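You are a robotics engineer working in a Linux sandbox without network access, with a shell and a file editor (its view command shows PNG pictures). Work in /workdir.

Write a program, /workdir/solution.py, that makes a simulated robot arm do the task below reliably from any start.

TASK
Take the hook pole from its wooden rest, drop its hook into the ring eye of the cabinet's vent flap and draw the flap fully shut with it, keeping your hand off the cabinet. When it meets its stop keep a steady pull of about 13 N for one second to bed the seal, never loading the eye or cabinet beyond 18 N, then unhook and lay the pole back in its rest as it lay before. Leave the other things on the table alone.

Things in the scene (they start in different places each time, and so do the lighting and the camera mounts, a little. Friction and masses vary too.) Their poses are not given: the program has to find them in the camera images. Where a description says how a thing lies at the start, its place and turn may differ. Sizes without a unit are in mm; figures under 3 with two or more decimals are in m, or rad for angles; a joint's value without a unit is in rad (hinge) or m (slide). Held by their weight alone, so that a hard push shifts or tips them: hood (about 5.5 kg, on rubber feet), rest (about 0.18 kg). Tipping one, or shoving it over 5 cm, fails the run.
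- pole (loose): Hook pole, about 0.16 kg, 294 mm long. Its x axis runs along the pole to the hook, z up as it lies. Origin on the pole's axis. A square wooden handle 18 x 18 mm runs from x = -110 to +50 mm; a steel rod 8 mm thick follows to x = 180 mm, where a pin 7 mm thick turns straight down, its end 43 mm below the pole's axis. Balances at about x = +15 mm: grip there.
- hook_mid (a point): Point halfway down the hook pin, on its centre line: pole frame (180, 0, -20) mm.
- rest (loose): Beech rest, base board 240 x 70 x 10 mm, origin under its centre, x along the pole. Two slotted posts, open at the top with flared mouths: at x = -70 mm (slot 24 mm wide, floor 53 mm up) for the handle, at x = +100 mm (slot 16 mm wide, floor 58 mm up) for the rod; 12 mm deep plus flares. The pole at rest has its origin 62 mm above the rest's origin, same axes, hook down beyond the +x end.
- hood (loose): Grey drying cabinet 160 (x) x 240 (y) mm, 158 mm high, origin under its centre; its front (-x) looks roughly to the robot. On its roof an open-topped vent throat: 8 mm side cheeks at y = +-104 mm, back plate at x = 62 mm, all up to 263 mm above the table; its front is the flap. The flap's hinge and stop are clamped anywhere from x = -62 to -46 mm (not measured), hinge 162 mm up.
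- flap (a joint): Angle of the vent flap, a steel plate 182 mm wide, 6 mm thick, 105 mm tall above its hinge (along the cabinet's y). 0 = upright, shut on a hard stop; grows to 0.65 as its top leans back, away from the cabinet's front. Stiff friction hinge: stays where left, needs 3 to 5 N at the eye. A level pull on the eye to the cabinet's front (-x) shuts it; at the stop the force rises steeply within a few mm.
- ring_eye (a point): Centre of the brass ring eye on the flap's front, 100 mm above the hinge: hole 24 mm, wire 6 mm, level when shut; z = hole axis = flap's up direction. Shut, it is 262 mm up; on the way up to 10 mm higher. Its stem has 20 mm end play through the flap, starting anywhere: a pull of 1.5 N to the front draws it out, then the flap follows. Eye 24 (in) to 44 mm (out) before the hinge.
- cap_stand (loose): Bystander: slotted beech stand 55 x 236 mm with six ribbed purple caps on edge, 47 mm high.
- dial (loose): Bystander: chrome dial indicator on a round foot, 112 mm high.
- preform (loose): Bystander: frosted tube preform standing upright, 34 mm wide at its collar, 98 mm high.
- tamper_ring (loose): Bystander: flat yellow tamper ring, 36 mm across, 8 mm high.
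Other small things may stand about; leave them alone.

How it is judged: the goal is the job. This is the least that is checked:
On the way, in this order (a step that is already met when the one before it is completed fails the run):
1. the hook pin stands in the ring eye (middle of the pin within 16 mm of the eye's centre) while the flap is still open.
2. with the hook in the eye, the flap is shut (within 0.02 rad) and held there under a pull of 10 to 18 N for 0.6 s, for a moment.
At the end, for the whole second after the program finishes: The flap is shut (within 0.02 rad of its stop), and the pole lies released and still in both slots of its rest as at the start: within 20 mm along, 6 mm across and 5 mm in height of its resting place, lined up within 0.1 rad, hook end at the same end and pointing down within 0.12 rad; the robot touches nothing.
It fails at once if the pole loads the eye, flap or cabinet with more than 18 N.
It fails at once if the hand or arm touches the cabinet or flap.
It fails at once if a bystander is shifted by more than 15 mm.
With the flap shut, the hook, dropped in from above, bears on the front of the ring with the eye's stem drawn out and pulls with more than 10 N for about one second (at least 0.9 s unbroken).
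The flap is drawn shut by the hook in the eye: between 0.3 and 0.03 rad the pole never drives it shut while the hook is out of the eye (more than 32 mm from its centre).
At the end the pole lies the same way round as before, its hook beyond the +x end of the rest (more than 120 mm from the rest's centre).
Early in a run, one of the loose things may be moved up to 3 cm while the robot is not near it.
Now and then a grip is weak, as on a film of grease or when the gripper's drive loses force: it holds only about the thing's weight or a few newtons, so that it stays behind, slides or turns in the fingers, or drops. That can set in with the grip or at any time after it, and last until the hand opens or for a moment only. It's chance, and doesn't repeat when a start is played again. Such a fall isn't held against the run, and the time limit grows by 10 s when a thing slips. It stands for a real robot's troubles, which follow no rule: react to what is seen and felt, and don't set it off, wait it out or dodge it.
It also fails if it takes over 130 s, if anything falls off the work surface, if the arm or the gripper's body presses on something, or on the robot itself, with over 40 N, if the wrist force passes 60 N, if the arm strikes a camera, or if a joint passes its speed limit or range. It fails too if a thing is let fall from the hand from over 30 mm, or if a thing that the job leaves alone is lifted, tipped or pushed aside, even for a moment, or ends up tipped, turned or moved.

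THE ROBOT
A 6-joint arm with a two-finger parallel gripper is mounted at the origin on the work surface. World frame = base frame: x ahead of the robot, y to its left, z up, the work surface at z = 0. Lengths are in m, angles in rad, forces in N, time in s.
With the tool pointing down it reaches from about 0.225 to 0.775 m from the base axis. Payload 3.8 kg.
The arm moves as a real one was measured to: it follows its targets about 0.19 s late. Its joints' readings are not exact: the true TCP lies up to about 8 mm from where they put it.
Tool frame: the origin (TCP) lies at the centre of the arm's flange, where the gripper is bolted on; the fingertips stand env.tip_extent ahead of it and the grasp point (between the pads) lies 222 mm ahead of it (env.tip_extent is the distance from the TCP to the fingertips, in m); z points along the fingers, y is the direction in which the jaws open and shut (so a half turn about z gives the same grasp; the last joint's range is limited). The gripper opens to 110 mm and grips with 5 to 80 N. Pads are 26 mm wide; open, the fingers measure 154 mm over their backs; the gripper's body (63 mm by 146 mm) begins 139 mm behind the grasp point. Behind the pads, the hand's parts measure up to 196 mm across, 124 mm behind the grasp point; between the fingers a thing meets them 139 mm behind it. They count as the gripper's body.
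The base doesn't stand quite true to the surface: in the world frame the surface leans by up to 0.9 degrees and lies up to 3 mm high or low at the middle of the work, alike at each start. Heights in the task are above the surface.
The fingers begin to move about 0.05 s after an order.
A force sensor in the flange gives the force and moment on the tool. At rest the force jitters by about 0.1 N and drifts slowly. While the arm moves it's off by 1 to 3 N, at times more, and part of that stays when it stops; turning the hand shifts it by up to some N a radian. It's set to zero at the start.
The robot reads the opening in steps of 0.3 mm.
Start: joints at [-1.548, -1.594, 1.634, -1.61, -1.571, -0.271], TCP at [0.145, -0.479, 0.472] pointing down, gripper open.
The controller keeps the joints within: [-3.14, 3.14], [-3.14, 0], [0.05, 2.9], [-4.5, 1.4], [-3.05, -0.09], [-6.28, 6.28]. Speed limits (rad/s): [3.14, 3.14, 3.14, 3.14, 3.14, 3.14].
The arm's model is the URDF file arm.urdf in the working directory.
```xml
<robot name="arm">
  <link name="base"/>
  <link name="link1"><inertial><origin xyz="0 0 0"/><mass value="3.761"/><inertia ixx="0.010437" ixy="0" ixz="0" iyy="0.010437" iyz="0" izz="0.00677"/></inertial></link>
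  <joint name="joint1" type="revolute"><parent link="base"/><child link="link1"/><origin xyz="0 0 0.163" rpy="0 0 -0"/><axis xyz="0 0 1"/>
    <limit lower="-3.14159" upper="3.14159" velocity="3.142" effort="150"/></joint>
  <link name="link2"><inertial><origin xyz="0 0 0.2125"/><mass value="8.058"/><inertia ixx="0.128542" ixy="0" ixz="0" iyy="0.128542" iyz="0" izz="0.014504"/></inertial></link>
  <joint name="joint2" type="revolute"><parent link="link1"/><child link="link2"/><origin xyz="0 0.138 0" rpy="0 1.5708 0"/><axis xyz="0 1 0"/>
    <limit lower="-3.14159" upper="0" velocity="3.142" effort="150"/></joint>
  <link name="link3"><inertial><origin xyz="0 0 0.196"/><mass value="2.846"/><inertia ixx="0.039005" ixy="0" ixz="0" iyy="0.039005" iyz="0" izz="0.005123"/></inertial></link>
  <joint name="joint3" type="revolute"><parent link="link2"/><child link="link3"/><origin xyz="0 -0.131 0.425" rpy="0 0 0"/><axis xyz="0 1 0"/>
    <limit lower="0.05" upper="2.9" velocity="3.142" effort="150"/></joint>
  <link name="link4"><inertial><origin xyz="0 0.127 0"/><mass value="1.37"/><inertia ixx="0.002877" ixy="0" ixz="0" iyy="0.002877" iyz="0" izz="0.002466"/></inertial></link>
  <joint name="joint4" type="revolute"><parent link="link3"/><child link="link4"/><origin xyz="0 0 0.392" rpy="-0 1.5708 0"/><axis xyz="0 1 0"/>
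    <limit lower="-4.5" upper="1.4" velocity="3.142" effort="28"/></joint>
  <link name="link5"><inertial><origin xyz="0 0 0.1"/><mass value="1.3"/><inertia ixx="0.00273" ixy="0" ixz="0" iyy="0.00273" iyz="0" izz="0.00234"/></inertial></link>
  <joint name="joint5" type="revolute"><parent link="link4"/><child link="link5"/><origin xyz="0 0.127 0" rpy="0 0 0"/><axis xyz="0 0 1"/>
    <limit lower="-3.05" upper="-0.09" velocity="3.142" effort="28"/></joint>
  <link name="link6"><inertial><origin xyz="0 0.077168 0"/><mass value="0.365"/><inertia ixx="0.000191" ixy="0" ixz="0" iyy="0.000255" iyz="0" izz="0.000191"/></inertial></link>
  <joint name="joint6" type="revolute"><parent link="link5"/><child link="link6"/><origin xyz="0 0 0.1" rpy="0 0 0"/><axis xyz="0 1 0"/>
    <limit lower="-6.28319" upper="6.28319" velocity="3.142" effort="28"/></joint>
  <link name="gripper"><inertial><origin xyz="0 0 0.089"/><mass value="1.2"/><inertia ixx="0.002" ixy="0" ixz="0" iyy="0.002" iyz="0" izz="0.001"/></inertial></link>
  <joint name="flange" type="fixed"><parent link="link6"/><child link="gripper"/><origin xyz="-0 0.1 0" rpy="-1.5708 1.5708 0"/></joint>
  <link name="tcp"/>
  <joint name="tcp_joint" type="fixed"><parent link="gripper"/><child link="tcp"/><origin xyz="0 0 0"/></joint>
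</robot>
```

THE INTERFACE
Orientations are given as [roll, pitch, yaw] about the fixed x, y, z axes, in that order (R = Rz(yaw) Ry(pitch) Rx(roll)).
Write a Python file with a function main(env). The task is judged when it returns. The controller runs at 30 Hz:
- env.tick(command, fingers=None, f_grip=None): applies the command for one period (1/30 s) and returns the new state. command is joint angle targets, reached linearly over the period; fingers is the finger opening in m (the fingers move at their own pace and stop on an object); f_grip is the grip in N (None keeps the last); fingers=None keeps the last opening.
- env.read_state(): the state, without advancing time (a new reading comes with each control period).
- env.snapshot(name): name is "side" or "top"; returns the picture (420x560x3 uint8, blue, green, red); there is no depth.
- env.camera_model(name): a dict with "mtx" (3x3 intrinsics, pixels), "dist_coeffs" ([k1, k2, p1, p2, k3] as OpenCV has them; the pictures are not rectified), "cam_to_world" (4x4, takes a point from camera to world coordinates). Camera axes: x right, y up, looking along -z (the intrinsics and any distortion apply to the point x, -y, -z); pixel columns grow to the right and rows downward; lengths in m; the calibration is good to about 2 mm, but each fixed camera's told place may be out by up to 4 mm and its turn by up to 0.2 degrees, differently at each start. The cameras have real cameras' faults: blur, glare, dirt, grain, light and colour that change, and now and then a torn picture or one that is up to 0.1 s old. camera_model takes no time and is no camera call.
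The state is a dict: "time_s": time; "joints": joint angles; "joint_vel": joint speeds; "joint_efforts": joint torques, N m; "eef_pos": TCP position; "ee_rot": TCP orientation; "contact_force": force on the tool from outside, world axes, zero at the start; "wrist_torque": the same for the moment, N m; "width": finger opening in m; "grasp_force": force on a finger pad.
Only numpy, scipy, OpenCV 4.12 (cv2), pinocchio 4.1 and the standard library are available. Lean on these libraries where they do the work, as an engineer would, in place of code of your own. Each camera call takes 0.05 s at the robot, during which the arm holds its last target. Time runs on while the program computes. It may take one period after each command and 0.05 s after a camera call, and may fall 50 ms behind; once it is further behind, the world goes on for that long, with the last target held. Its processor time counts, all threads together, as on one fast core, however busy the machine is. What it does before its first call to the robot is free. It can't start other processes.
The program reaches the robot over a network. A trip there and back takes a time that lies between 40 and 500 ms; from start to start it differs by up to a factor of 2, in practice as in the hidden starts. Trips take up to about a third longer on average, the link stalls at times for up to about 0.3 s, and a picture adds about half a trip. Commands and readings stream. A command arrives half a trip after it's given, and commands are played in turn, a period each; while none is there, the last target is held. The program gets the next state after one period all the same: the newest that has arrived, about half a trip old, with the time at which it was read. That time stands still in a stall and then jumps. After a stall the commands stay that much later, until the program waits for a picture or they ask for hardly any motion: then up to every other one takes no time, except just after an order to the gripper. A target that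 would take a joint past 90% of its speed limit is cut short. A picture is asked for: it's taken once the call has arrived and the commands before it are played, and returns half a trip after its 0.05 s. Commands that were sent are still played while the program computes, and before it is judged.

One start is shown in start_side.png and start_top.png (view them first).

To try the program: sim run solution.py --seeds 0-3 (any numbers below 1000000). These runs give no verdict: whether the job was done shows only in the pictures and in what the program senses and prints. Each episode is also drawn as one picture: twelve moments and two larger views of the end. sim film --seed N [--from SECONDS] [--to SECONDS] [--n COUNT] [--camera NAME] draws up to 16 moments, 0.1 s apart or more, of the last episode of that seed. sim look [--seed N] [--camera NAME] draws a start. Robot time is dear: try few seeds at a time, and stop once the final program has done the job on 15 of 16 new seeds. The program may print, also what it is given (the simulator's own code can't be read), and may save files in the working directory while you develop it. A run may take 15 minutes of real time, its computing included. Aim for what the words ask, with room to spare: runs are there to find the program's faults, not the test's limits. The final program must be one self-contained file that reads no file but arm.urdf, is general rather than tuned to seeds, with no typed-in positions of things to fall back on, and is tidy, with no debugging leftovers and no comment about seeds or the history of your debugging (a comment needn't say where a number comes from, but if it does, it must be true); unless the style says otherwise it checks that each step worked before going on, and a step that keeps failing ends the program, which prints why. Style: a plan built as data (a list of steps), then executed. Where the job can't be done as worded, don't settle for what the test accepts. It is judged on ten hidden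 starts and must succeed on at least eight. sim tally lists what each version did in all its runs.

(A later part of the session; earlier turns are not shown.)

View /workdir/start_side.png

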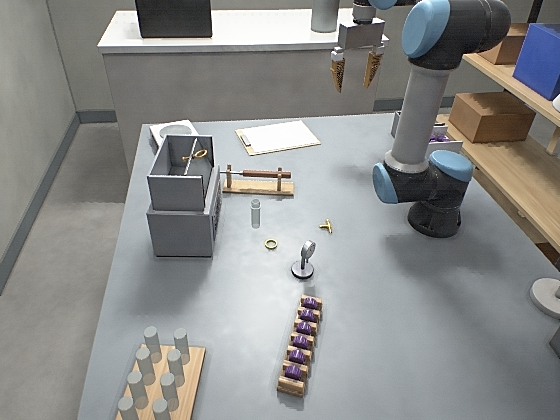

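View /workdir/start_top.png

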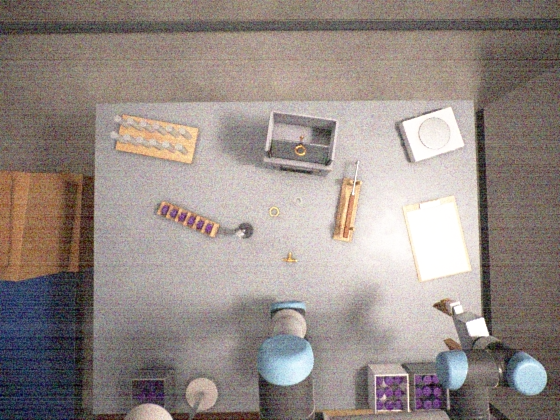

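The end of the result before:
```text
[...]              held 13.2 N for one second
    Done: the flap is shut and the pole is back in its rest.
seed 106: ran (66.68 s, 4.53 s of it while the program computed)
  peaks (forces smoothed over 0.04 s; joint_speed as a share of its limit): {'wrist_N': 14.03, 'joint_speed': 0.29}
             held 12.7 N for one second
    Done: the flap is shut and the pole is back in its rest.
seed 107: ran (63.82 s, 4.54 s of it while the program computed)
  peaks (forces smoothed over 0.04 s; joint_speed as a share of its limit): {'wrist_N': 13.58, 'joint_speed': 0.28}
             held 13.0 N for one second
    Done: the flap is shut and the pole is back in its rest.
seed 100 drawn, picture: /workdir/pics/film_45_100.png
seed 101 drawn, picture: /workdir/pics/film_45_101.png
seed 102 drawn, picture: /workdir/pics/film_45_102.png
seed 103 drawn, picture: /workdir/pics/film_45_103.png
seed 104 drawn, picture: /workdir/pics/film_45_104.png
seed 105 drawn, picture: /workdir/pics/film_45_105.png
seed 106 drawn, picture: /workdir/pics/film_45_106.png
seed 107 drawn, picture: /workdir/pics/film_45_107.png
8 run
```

```bash
cd /workdir; sim run solution.py --seeds 108-115 > f2.txt; grep -vE "^ +[0-9.]+ s  |printed|drawn" f2.txt; sim tally | tail -8; python3 - <<'E'
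import cv2,glob,numpy as np
for n,r in enumerate((range(100,108),range(108,116))):
    t=[]
    for s in r:
        im=cv2.imread(glob.glob(f'pics/film_*_{s}.png')[0])[675:]
        a=np.hstack([im[90:320,190:480],im[130:360,690:980]]);a=cv2.resize(a,None,fx=1.6,fy=1.6,interpolation=cv2.INTER_CUBIC);cv2.putText(a,str(s),(5,20),0,.7,(0,255,255),2);t.append(a)
    cv2.imwrite(f'end{n}.png',np.vstack([np.hstack(t[i:i+2]) for i in range(0,8,2)]))
E
```

View /workdir/end0.png

View /workdir/end1.png

```text
seed 108: ran (64.16 s, 4.39 s of it while the program computed)
  peaks (forces smoothed over 0.04 s; joint_speed as a share of its limit): {'wrist_N': 13.97, 'joint_speed': 0.27}
             held 13.0 N for one second
    Done: the flap is shut and the pole is back in its rest.
seed 109: ran (69.72 s, 4.33 s of it while the program computed)
  peaks (forces smoothed over 0.04 s; joint_speed as a share of its limit): {'wrist_N': 14.39, 'joint_speed': 0.29}
             held 13.2 N for one second
    Done: the flap is shut and the pole is back in its rest.
seed 110: ran (63.04 s, 4.49 s of it while the program computed)
  peaks (forces smoothed over 0.04 s; joint_speed as a share of its limit): {'wrist_N': 14.09, 'joint_speed': 0.27}
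             held 12.5 N for one second
    Done: the flap is shut and the pole is back in its rest.
seed 111: ran (65.28 s, 4.38 s of it while the program computed)
  peaks (forces smoothed over 0.04 s; joint_speed as a share of its limit): {'wrist_N': 14.16, 'joint_speed': 0.27}
             held 12.8 N for one second
    Done: the flap is shut and the pole is back in its rest.
seed 112: ran (64.99 s, 4.52 s of it while the program computed)
  peaks (forces smoothed over 0.04 s; joint_speed as a share of its limit): {'wrist_N': 13.6, 'joint_speed': 0.35}
             held 12.7 N for one second
    Done: the flap is shut and the pole is back in its rest.
seed 113: ran (65.43 s, 4.5 s of it while the program computed)
  peaks (forces smoothed over 0.04 s; joint_speed as a share of its limit): {'wrist_N': 13.86, 'joint_speed': 0.29}
             held 12.8 N for one second
    Done: the flap is shut and the pole is back in its rest.
seed 114: ran (72.69 s, 4.7 s of it while the program computed)
  peaks (forces smoothed over 0.04 s; joint_speed as a share of its limit): {'wrist_N': 14.08, 'joint_speed': 0.29}
             failed: the fingers have closed on nothing
             held 12.8 N for one second
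    Done: the flap is shut and the pole is back in its rest.
seed 115: ran (70.56 s, 4.84 s of it while the program computed)
  peaks (forces smoothed over 0.04 s; joint_speed as a share of its limit): {'wrist_N': 13.81, 'joint_speed': 0.38}
             held 12.7 N for one second
    Done: the flap is shut and the pole is back in its rest.
8 run
version 2, grab.py: 12 runs, on seeds 2-13; peak wrist force 0 N, highest fall 0 mm, largest shift of a thing to be left alone 0 mm
version 3, dev.py: 2 runs, on seeds 6,11; peak wrist force 3 N, highest fall 0 mm, largest shift of a thing to be left alone 0 mm
version 4, dev.py: 2 runs, on seeds 2,4; peak wrist force 42 N, highest fall 3 mm, largest shift of a thing to be left alone 0 mm
version 5, dev.py: 4 runs, on seeds 0-1,3,11; peak wrist force 14 N, highest fall 0 mm, largest shift of a thing to be left alone 0 mm
version 6, dev.py: 6 runs, on seeds 20-25; peak wrist force 16 N, highest fall 0 mm, largest shift of a thing to be left alone 0 mm
version 7, dev.py: 8 runs, on seeds 30-37; peak wrist force 24 N, highest fall 0 mm, largest shift of a thing to be left alone 0 mm
version 8, dev.py: 1 runs, on seeds 40; peak wrist force 13 N, highest fall 0 mm, largest shift of a thing to be left alone 0 mm
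version 9, solution.py as it stands: 16 runs, on seeds 100-115; peak wrist force 15 N, highest fall 0 mm, largest shift of a thing to be left alone 0 mm
```

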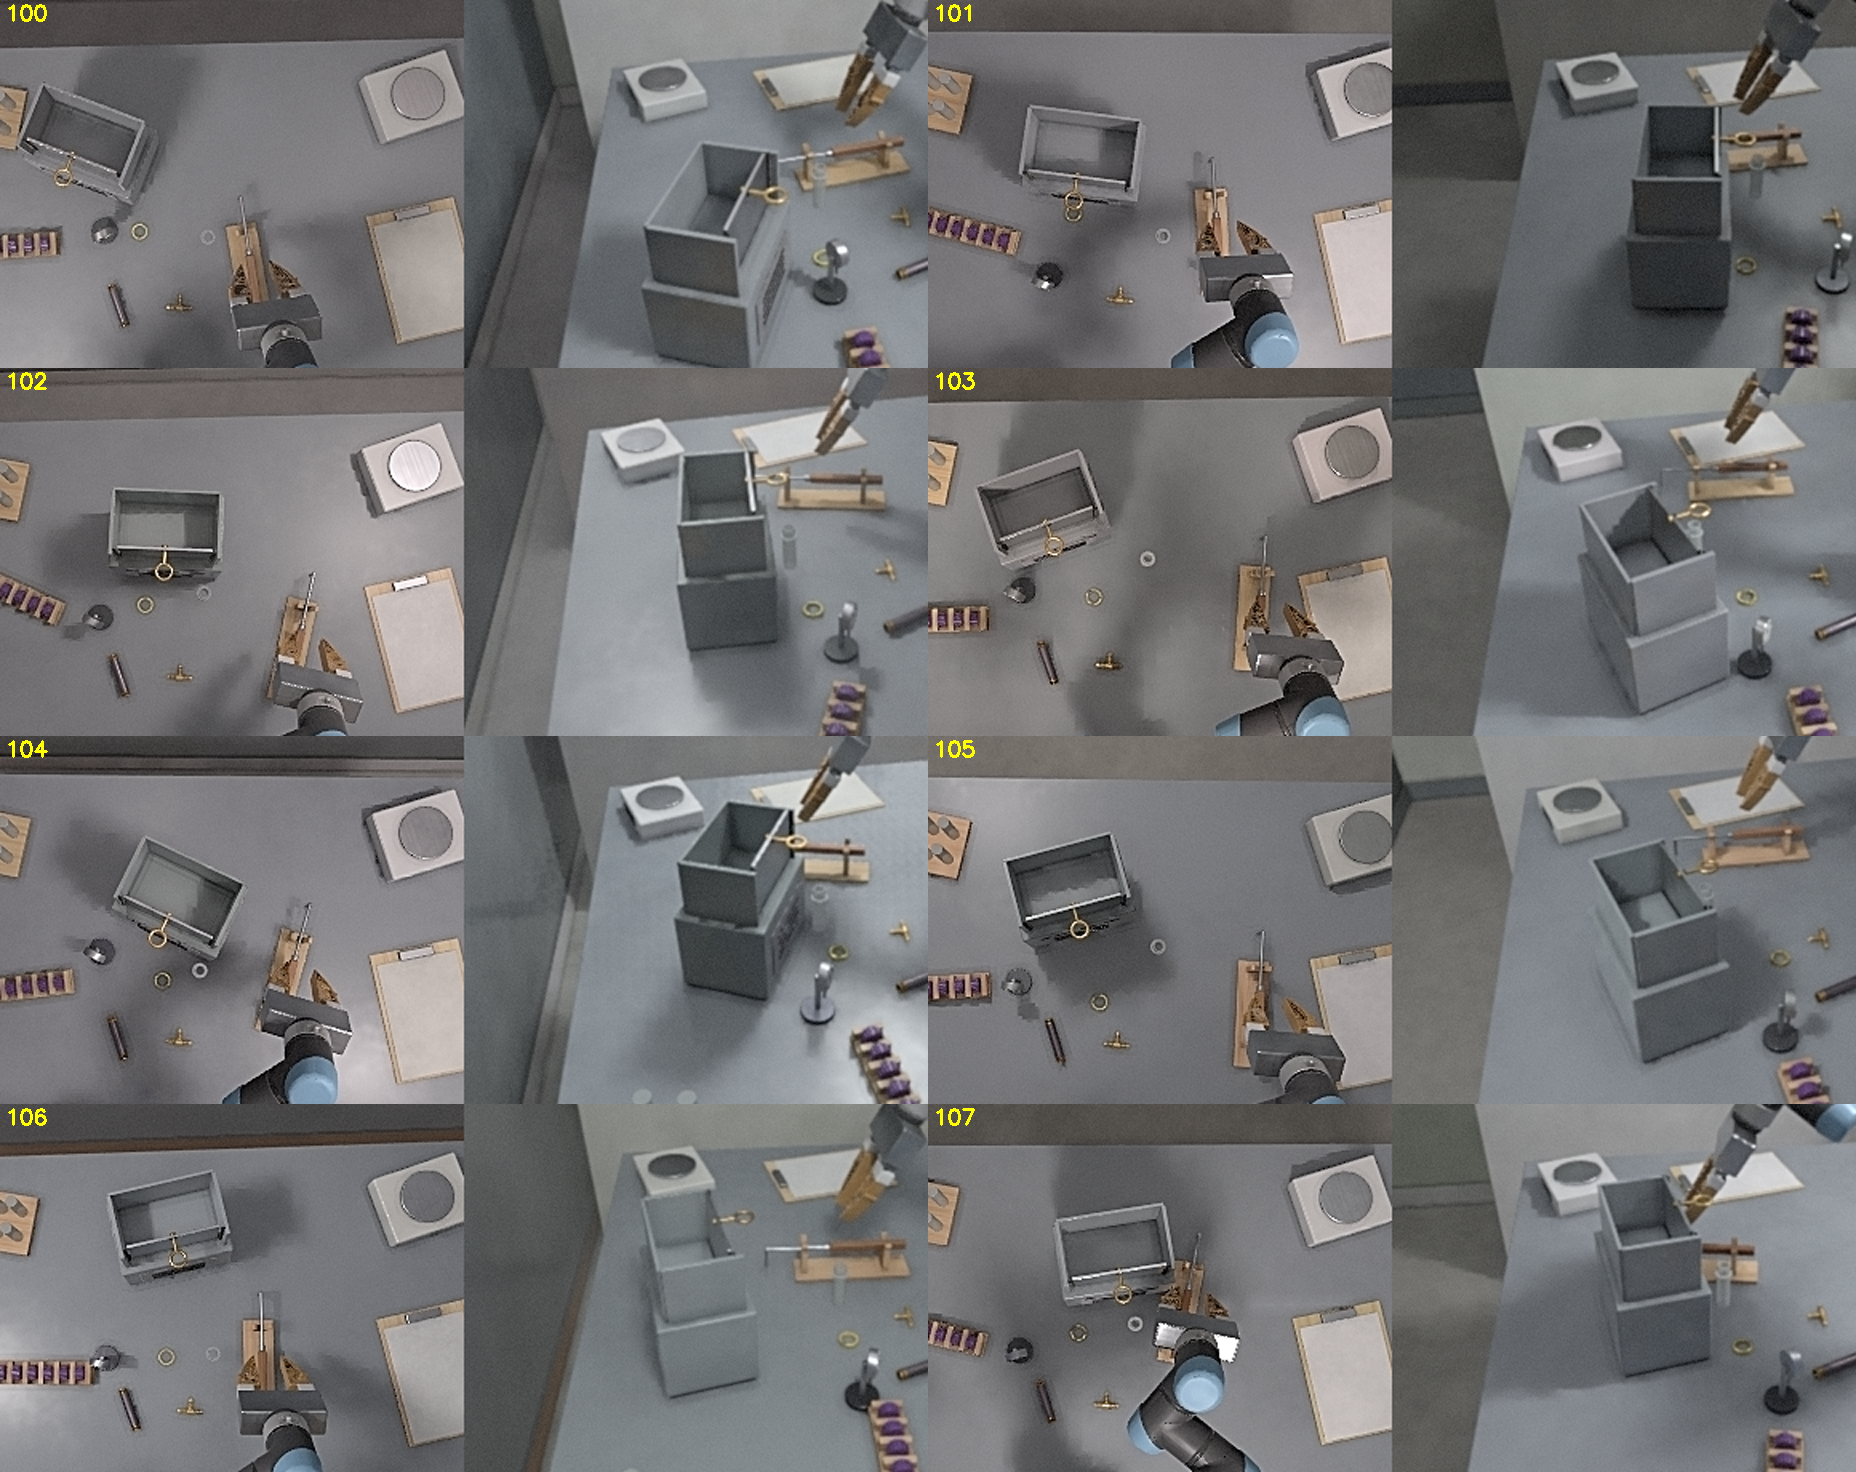

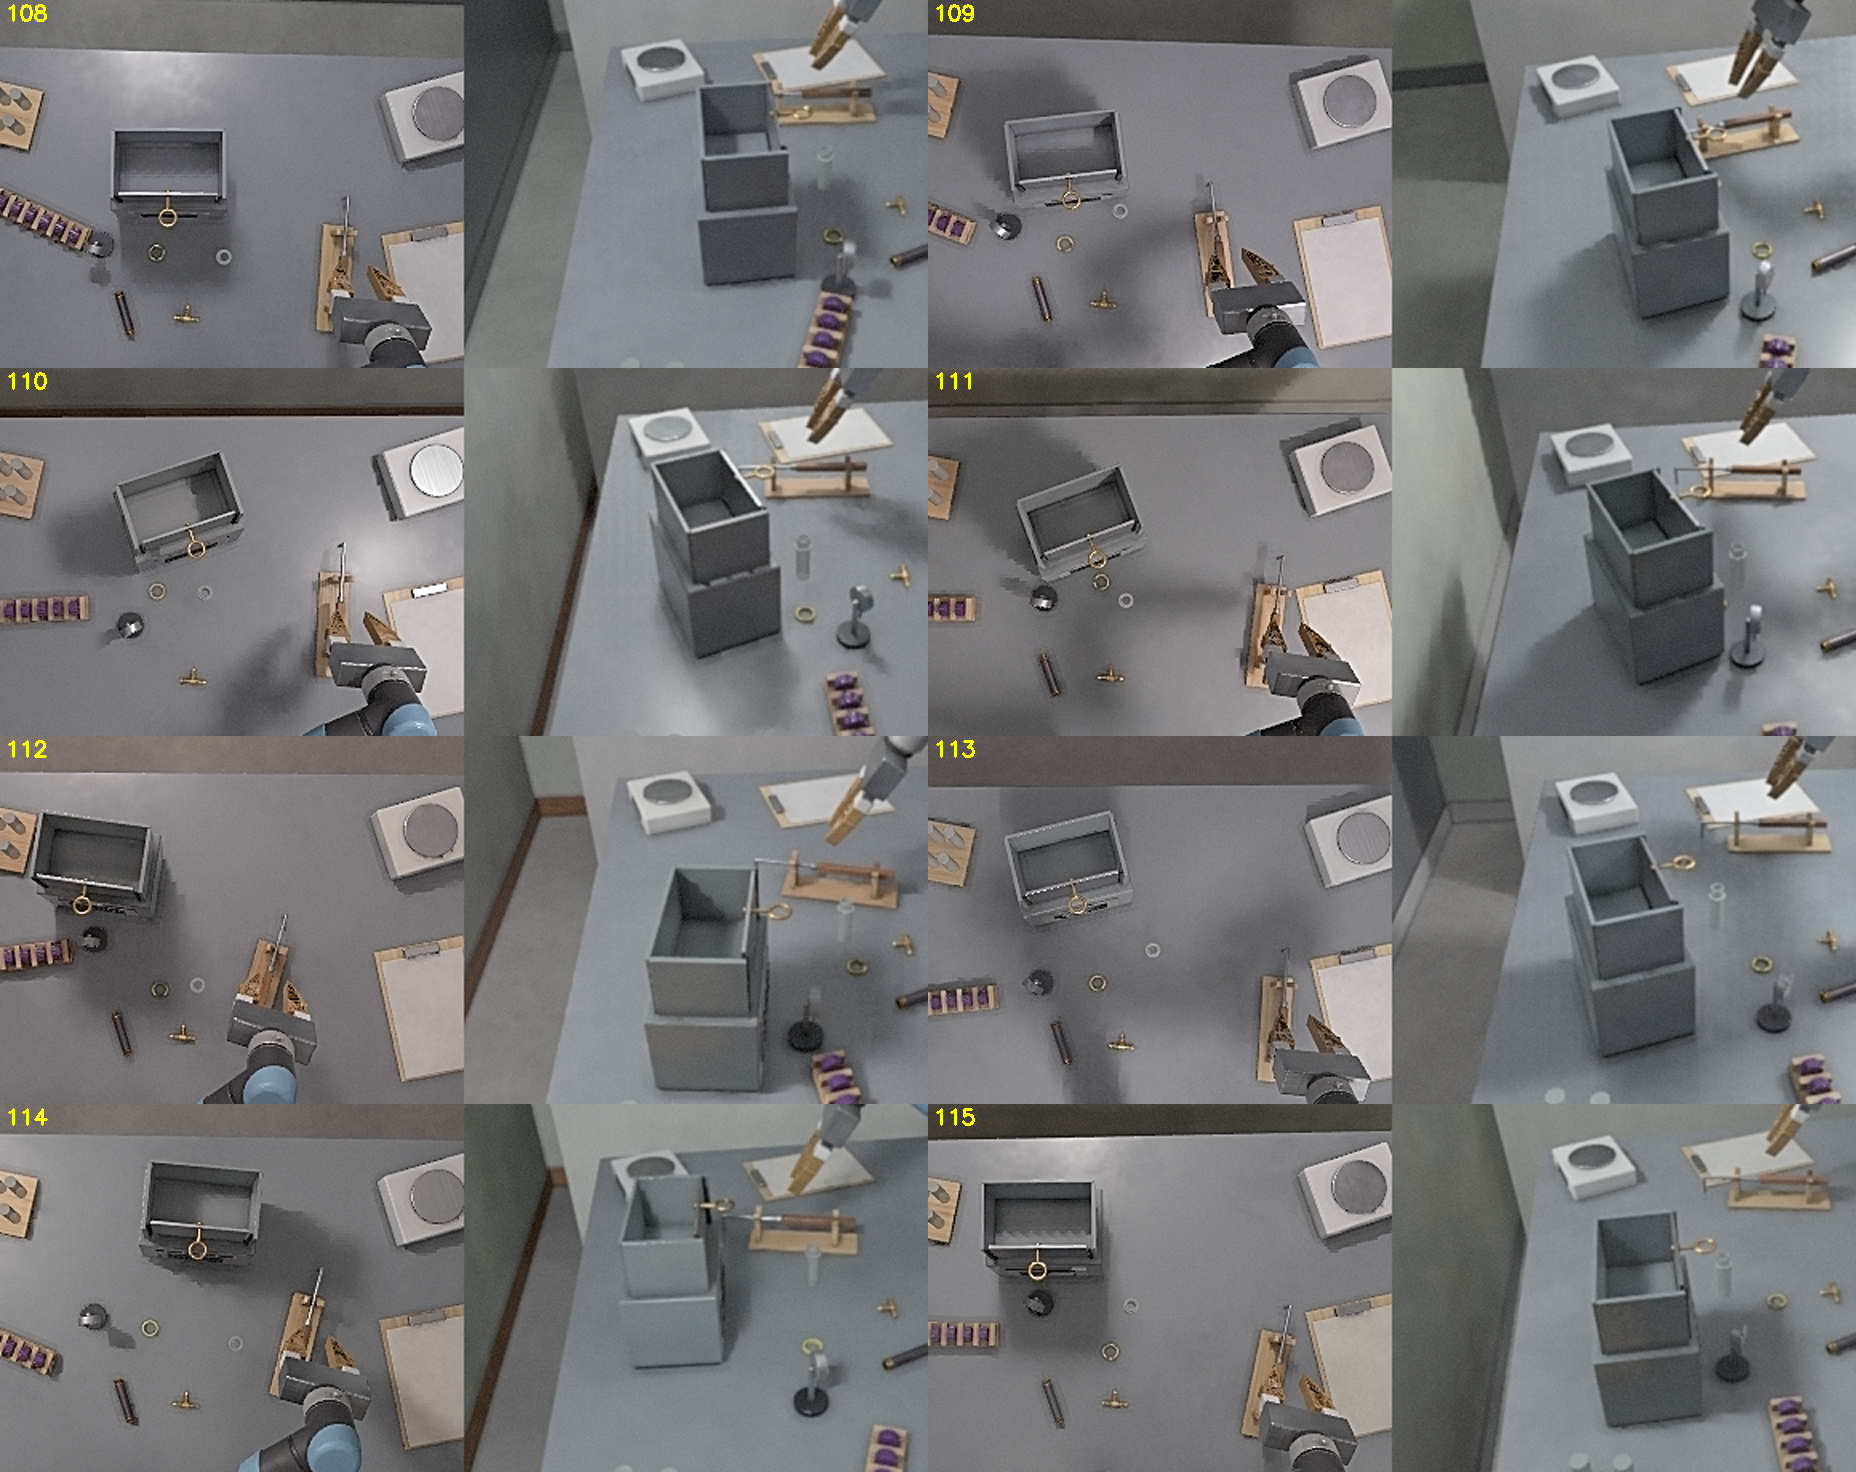

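```bash
cd /workdir; sed -n '/seed 114:/,/Done/p' f2.txt | head -16; sim film --seed 107 --from 5 --to 19 --n 8 --camera top; ls -t pics | head -1 | xargs -I{} cp pics/{} a.png; sim film --seed 114 --from 10.5 --to 16 --n 8 --camera side;  ls -t pics | head -1 | xargs -I{} cp pics/{} b.png; python3 -c "
import cv2,numpy as np
a,b=cv2.imread('a.png'),cv2.imread('b.png');cv2.imwrite('z.png',cv2.resize(np.vstack([a,b]),None,fx=1.5,fy=1.5,interpolation=cv2.INTER_CUBIC))"; grep -nE "print|NOTE|seed" solution.py; grep -c failed f1.txt f2.txt
```

View /workdir/z.png

```text
seed 114: ran (72.69 s, 4.7 s of it while the program computed)
  peaks (forces smoothed over 0.04 s; joint_speed as a share of its limit): {'wrist_N': 14.08, 'joint_speed': 0.29}
  printed:
      0.0 s  survey
      2.1 s  approach
      6.8 s  grip
     11.7 s  lift
             failed: the fingers have closed on nothing
     12.9 s  release
     14.6 s  approach
     16.4 s  grip
     21.6 s  lift
     24.1 s  carry_to_eye
     26.6 s  aim
     29.1 s  hook
     36.5 s  draw
picture: /workdir/pics/part_1_107.png
picture: /workdir/pics/part_2_114.png
252:                                  mutation=(0.4, 0.8), recombination=0.85, polish=False, seed=0)
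775:                print(f"         held {-arm.load(8)[0] @ self.front:.1f} N for one second")
901:        print(f"{job.arm.state['time_s']:5.1f} s  {step.__name__}")
905:            print(f"         failed: {error}")
908:                print(f"Giving up: {step.__name__} keeps failing: {error}.")
911:    print("Done: the flap is shut and the pole is back in its rest.")
f1.txt:0
f2.txt:1
```

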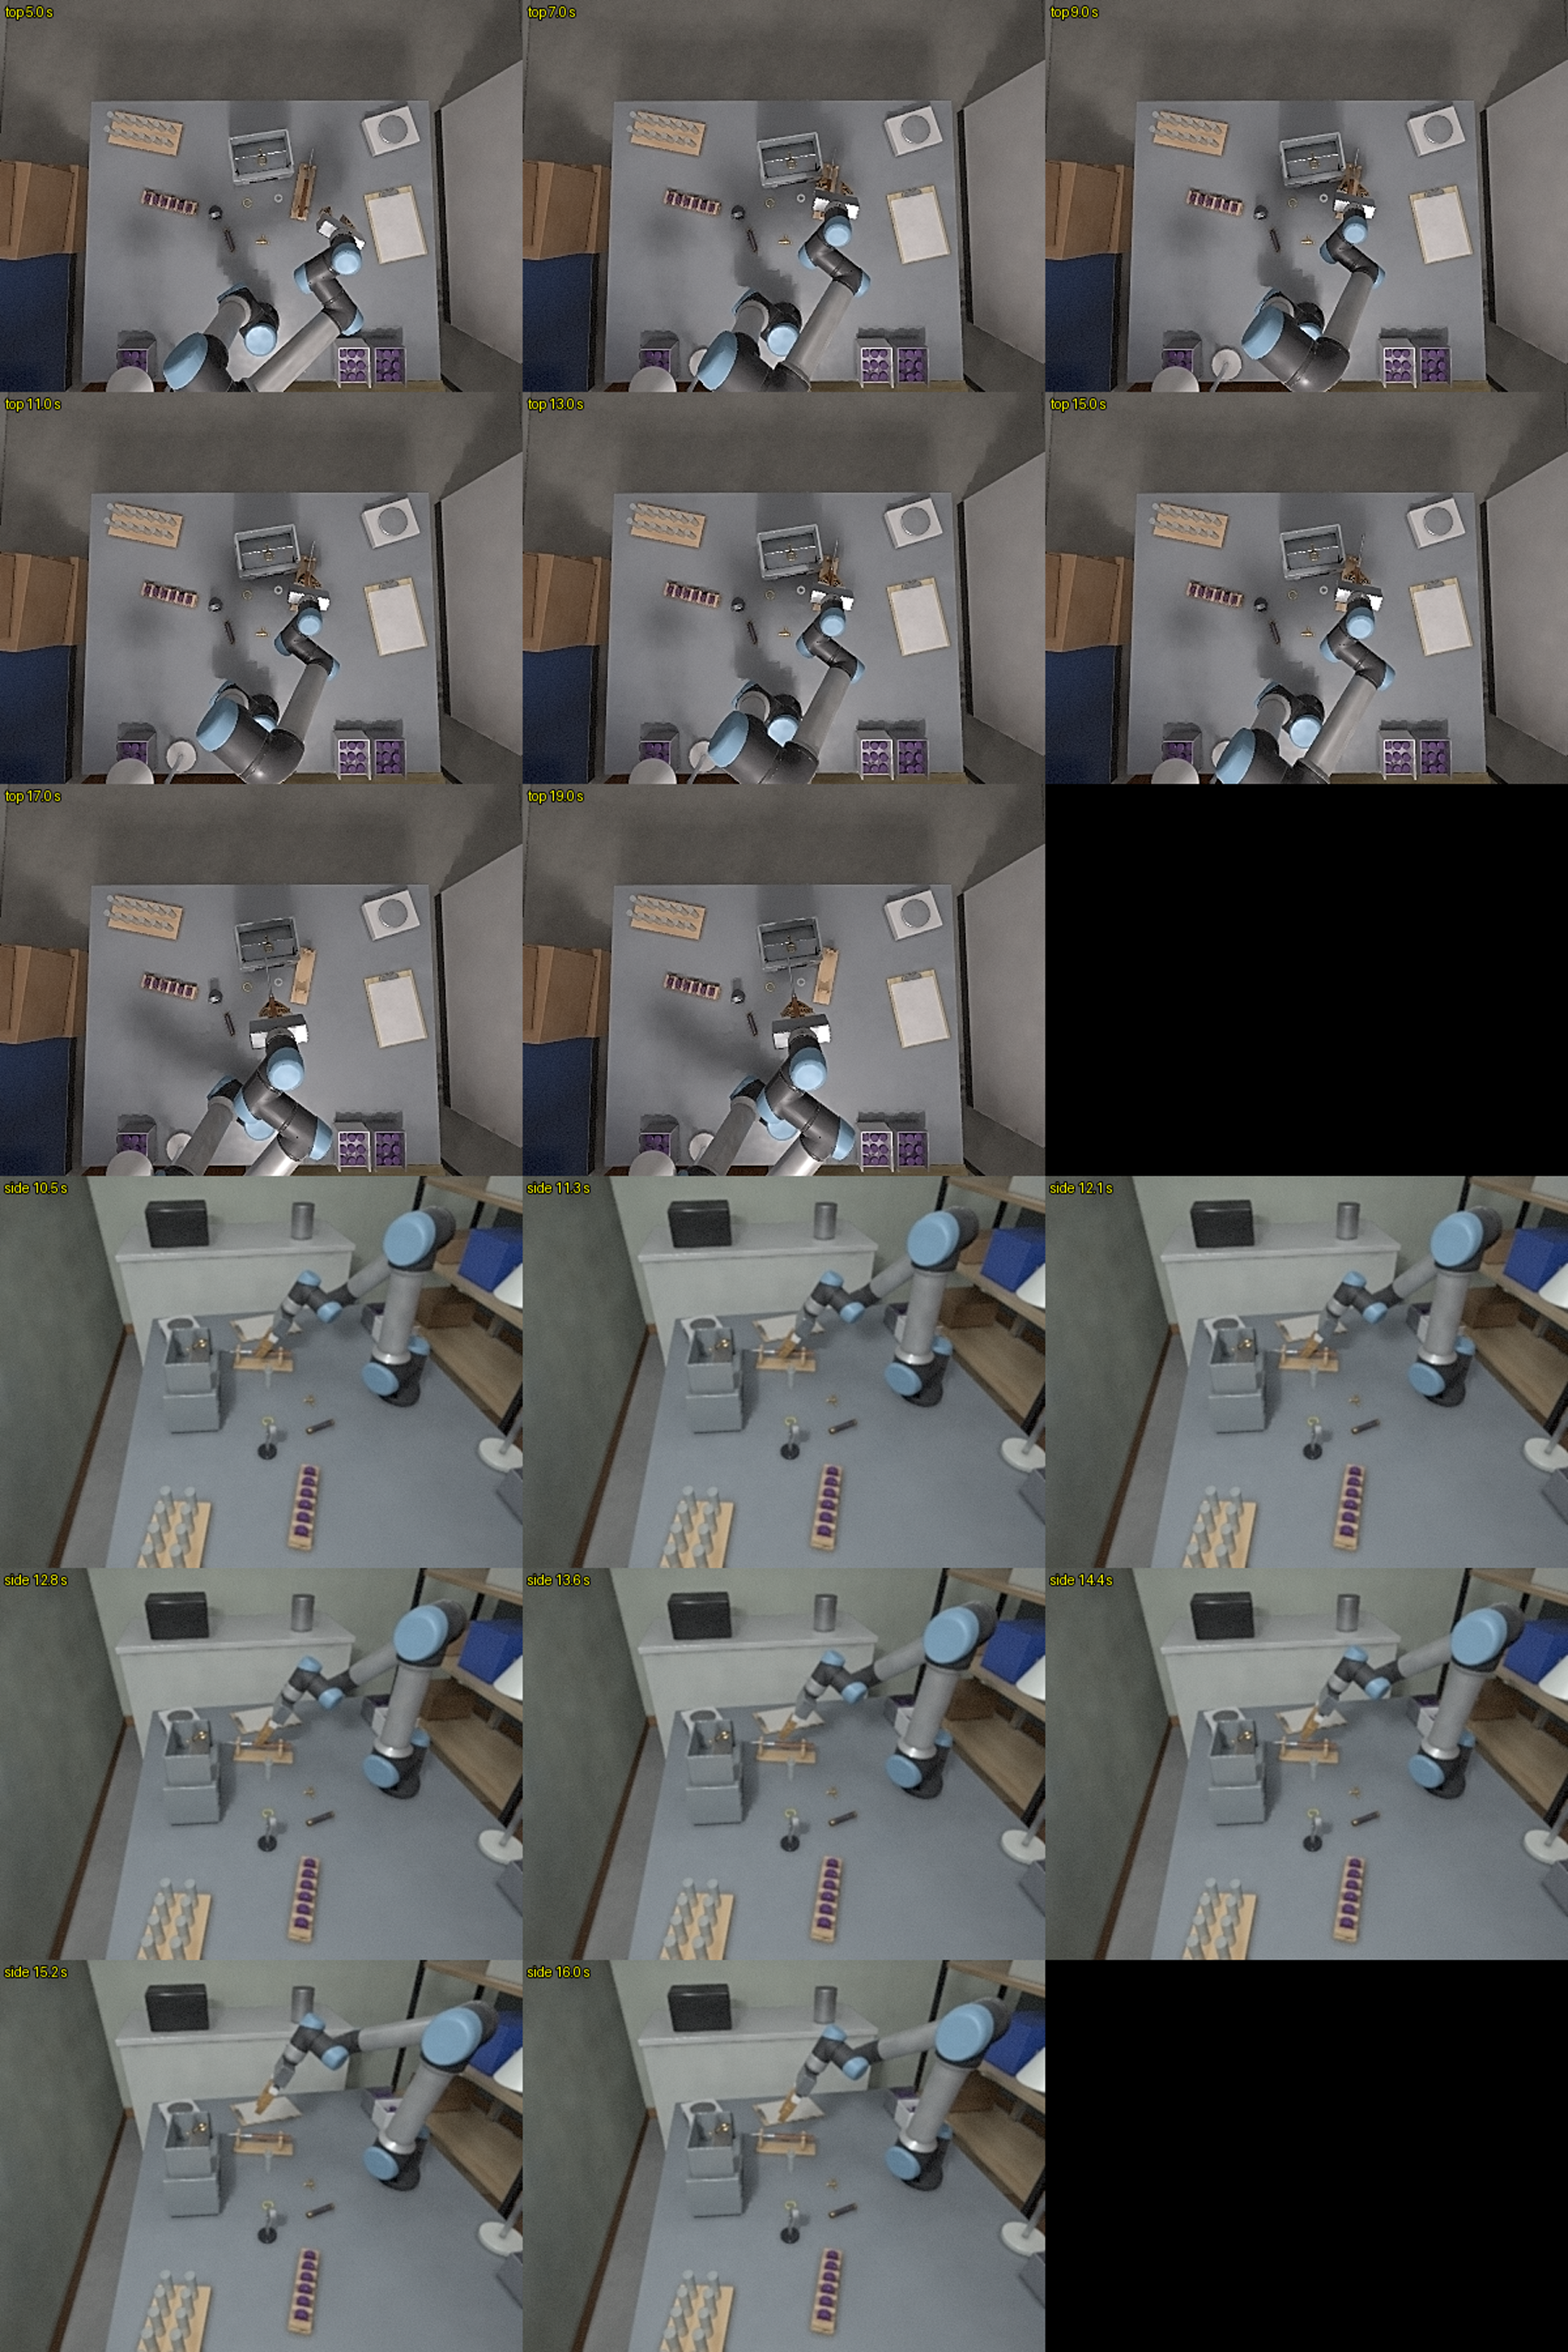

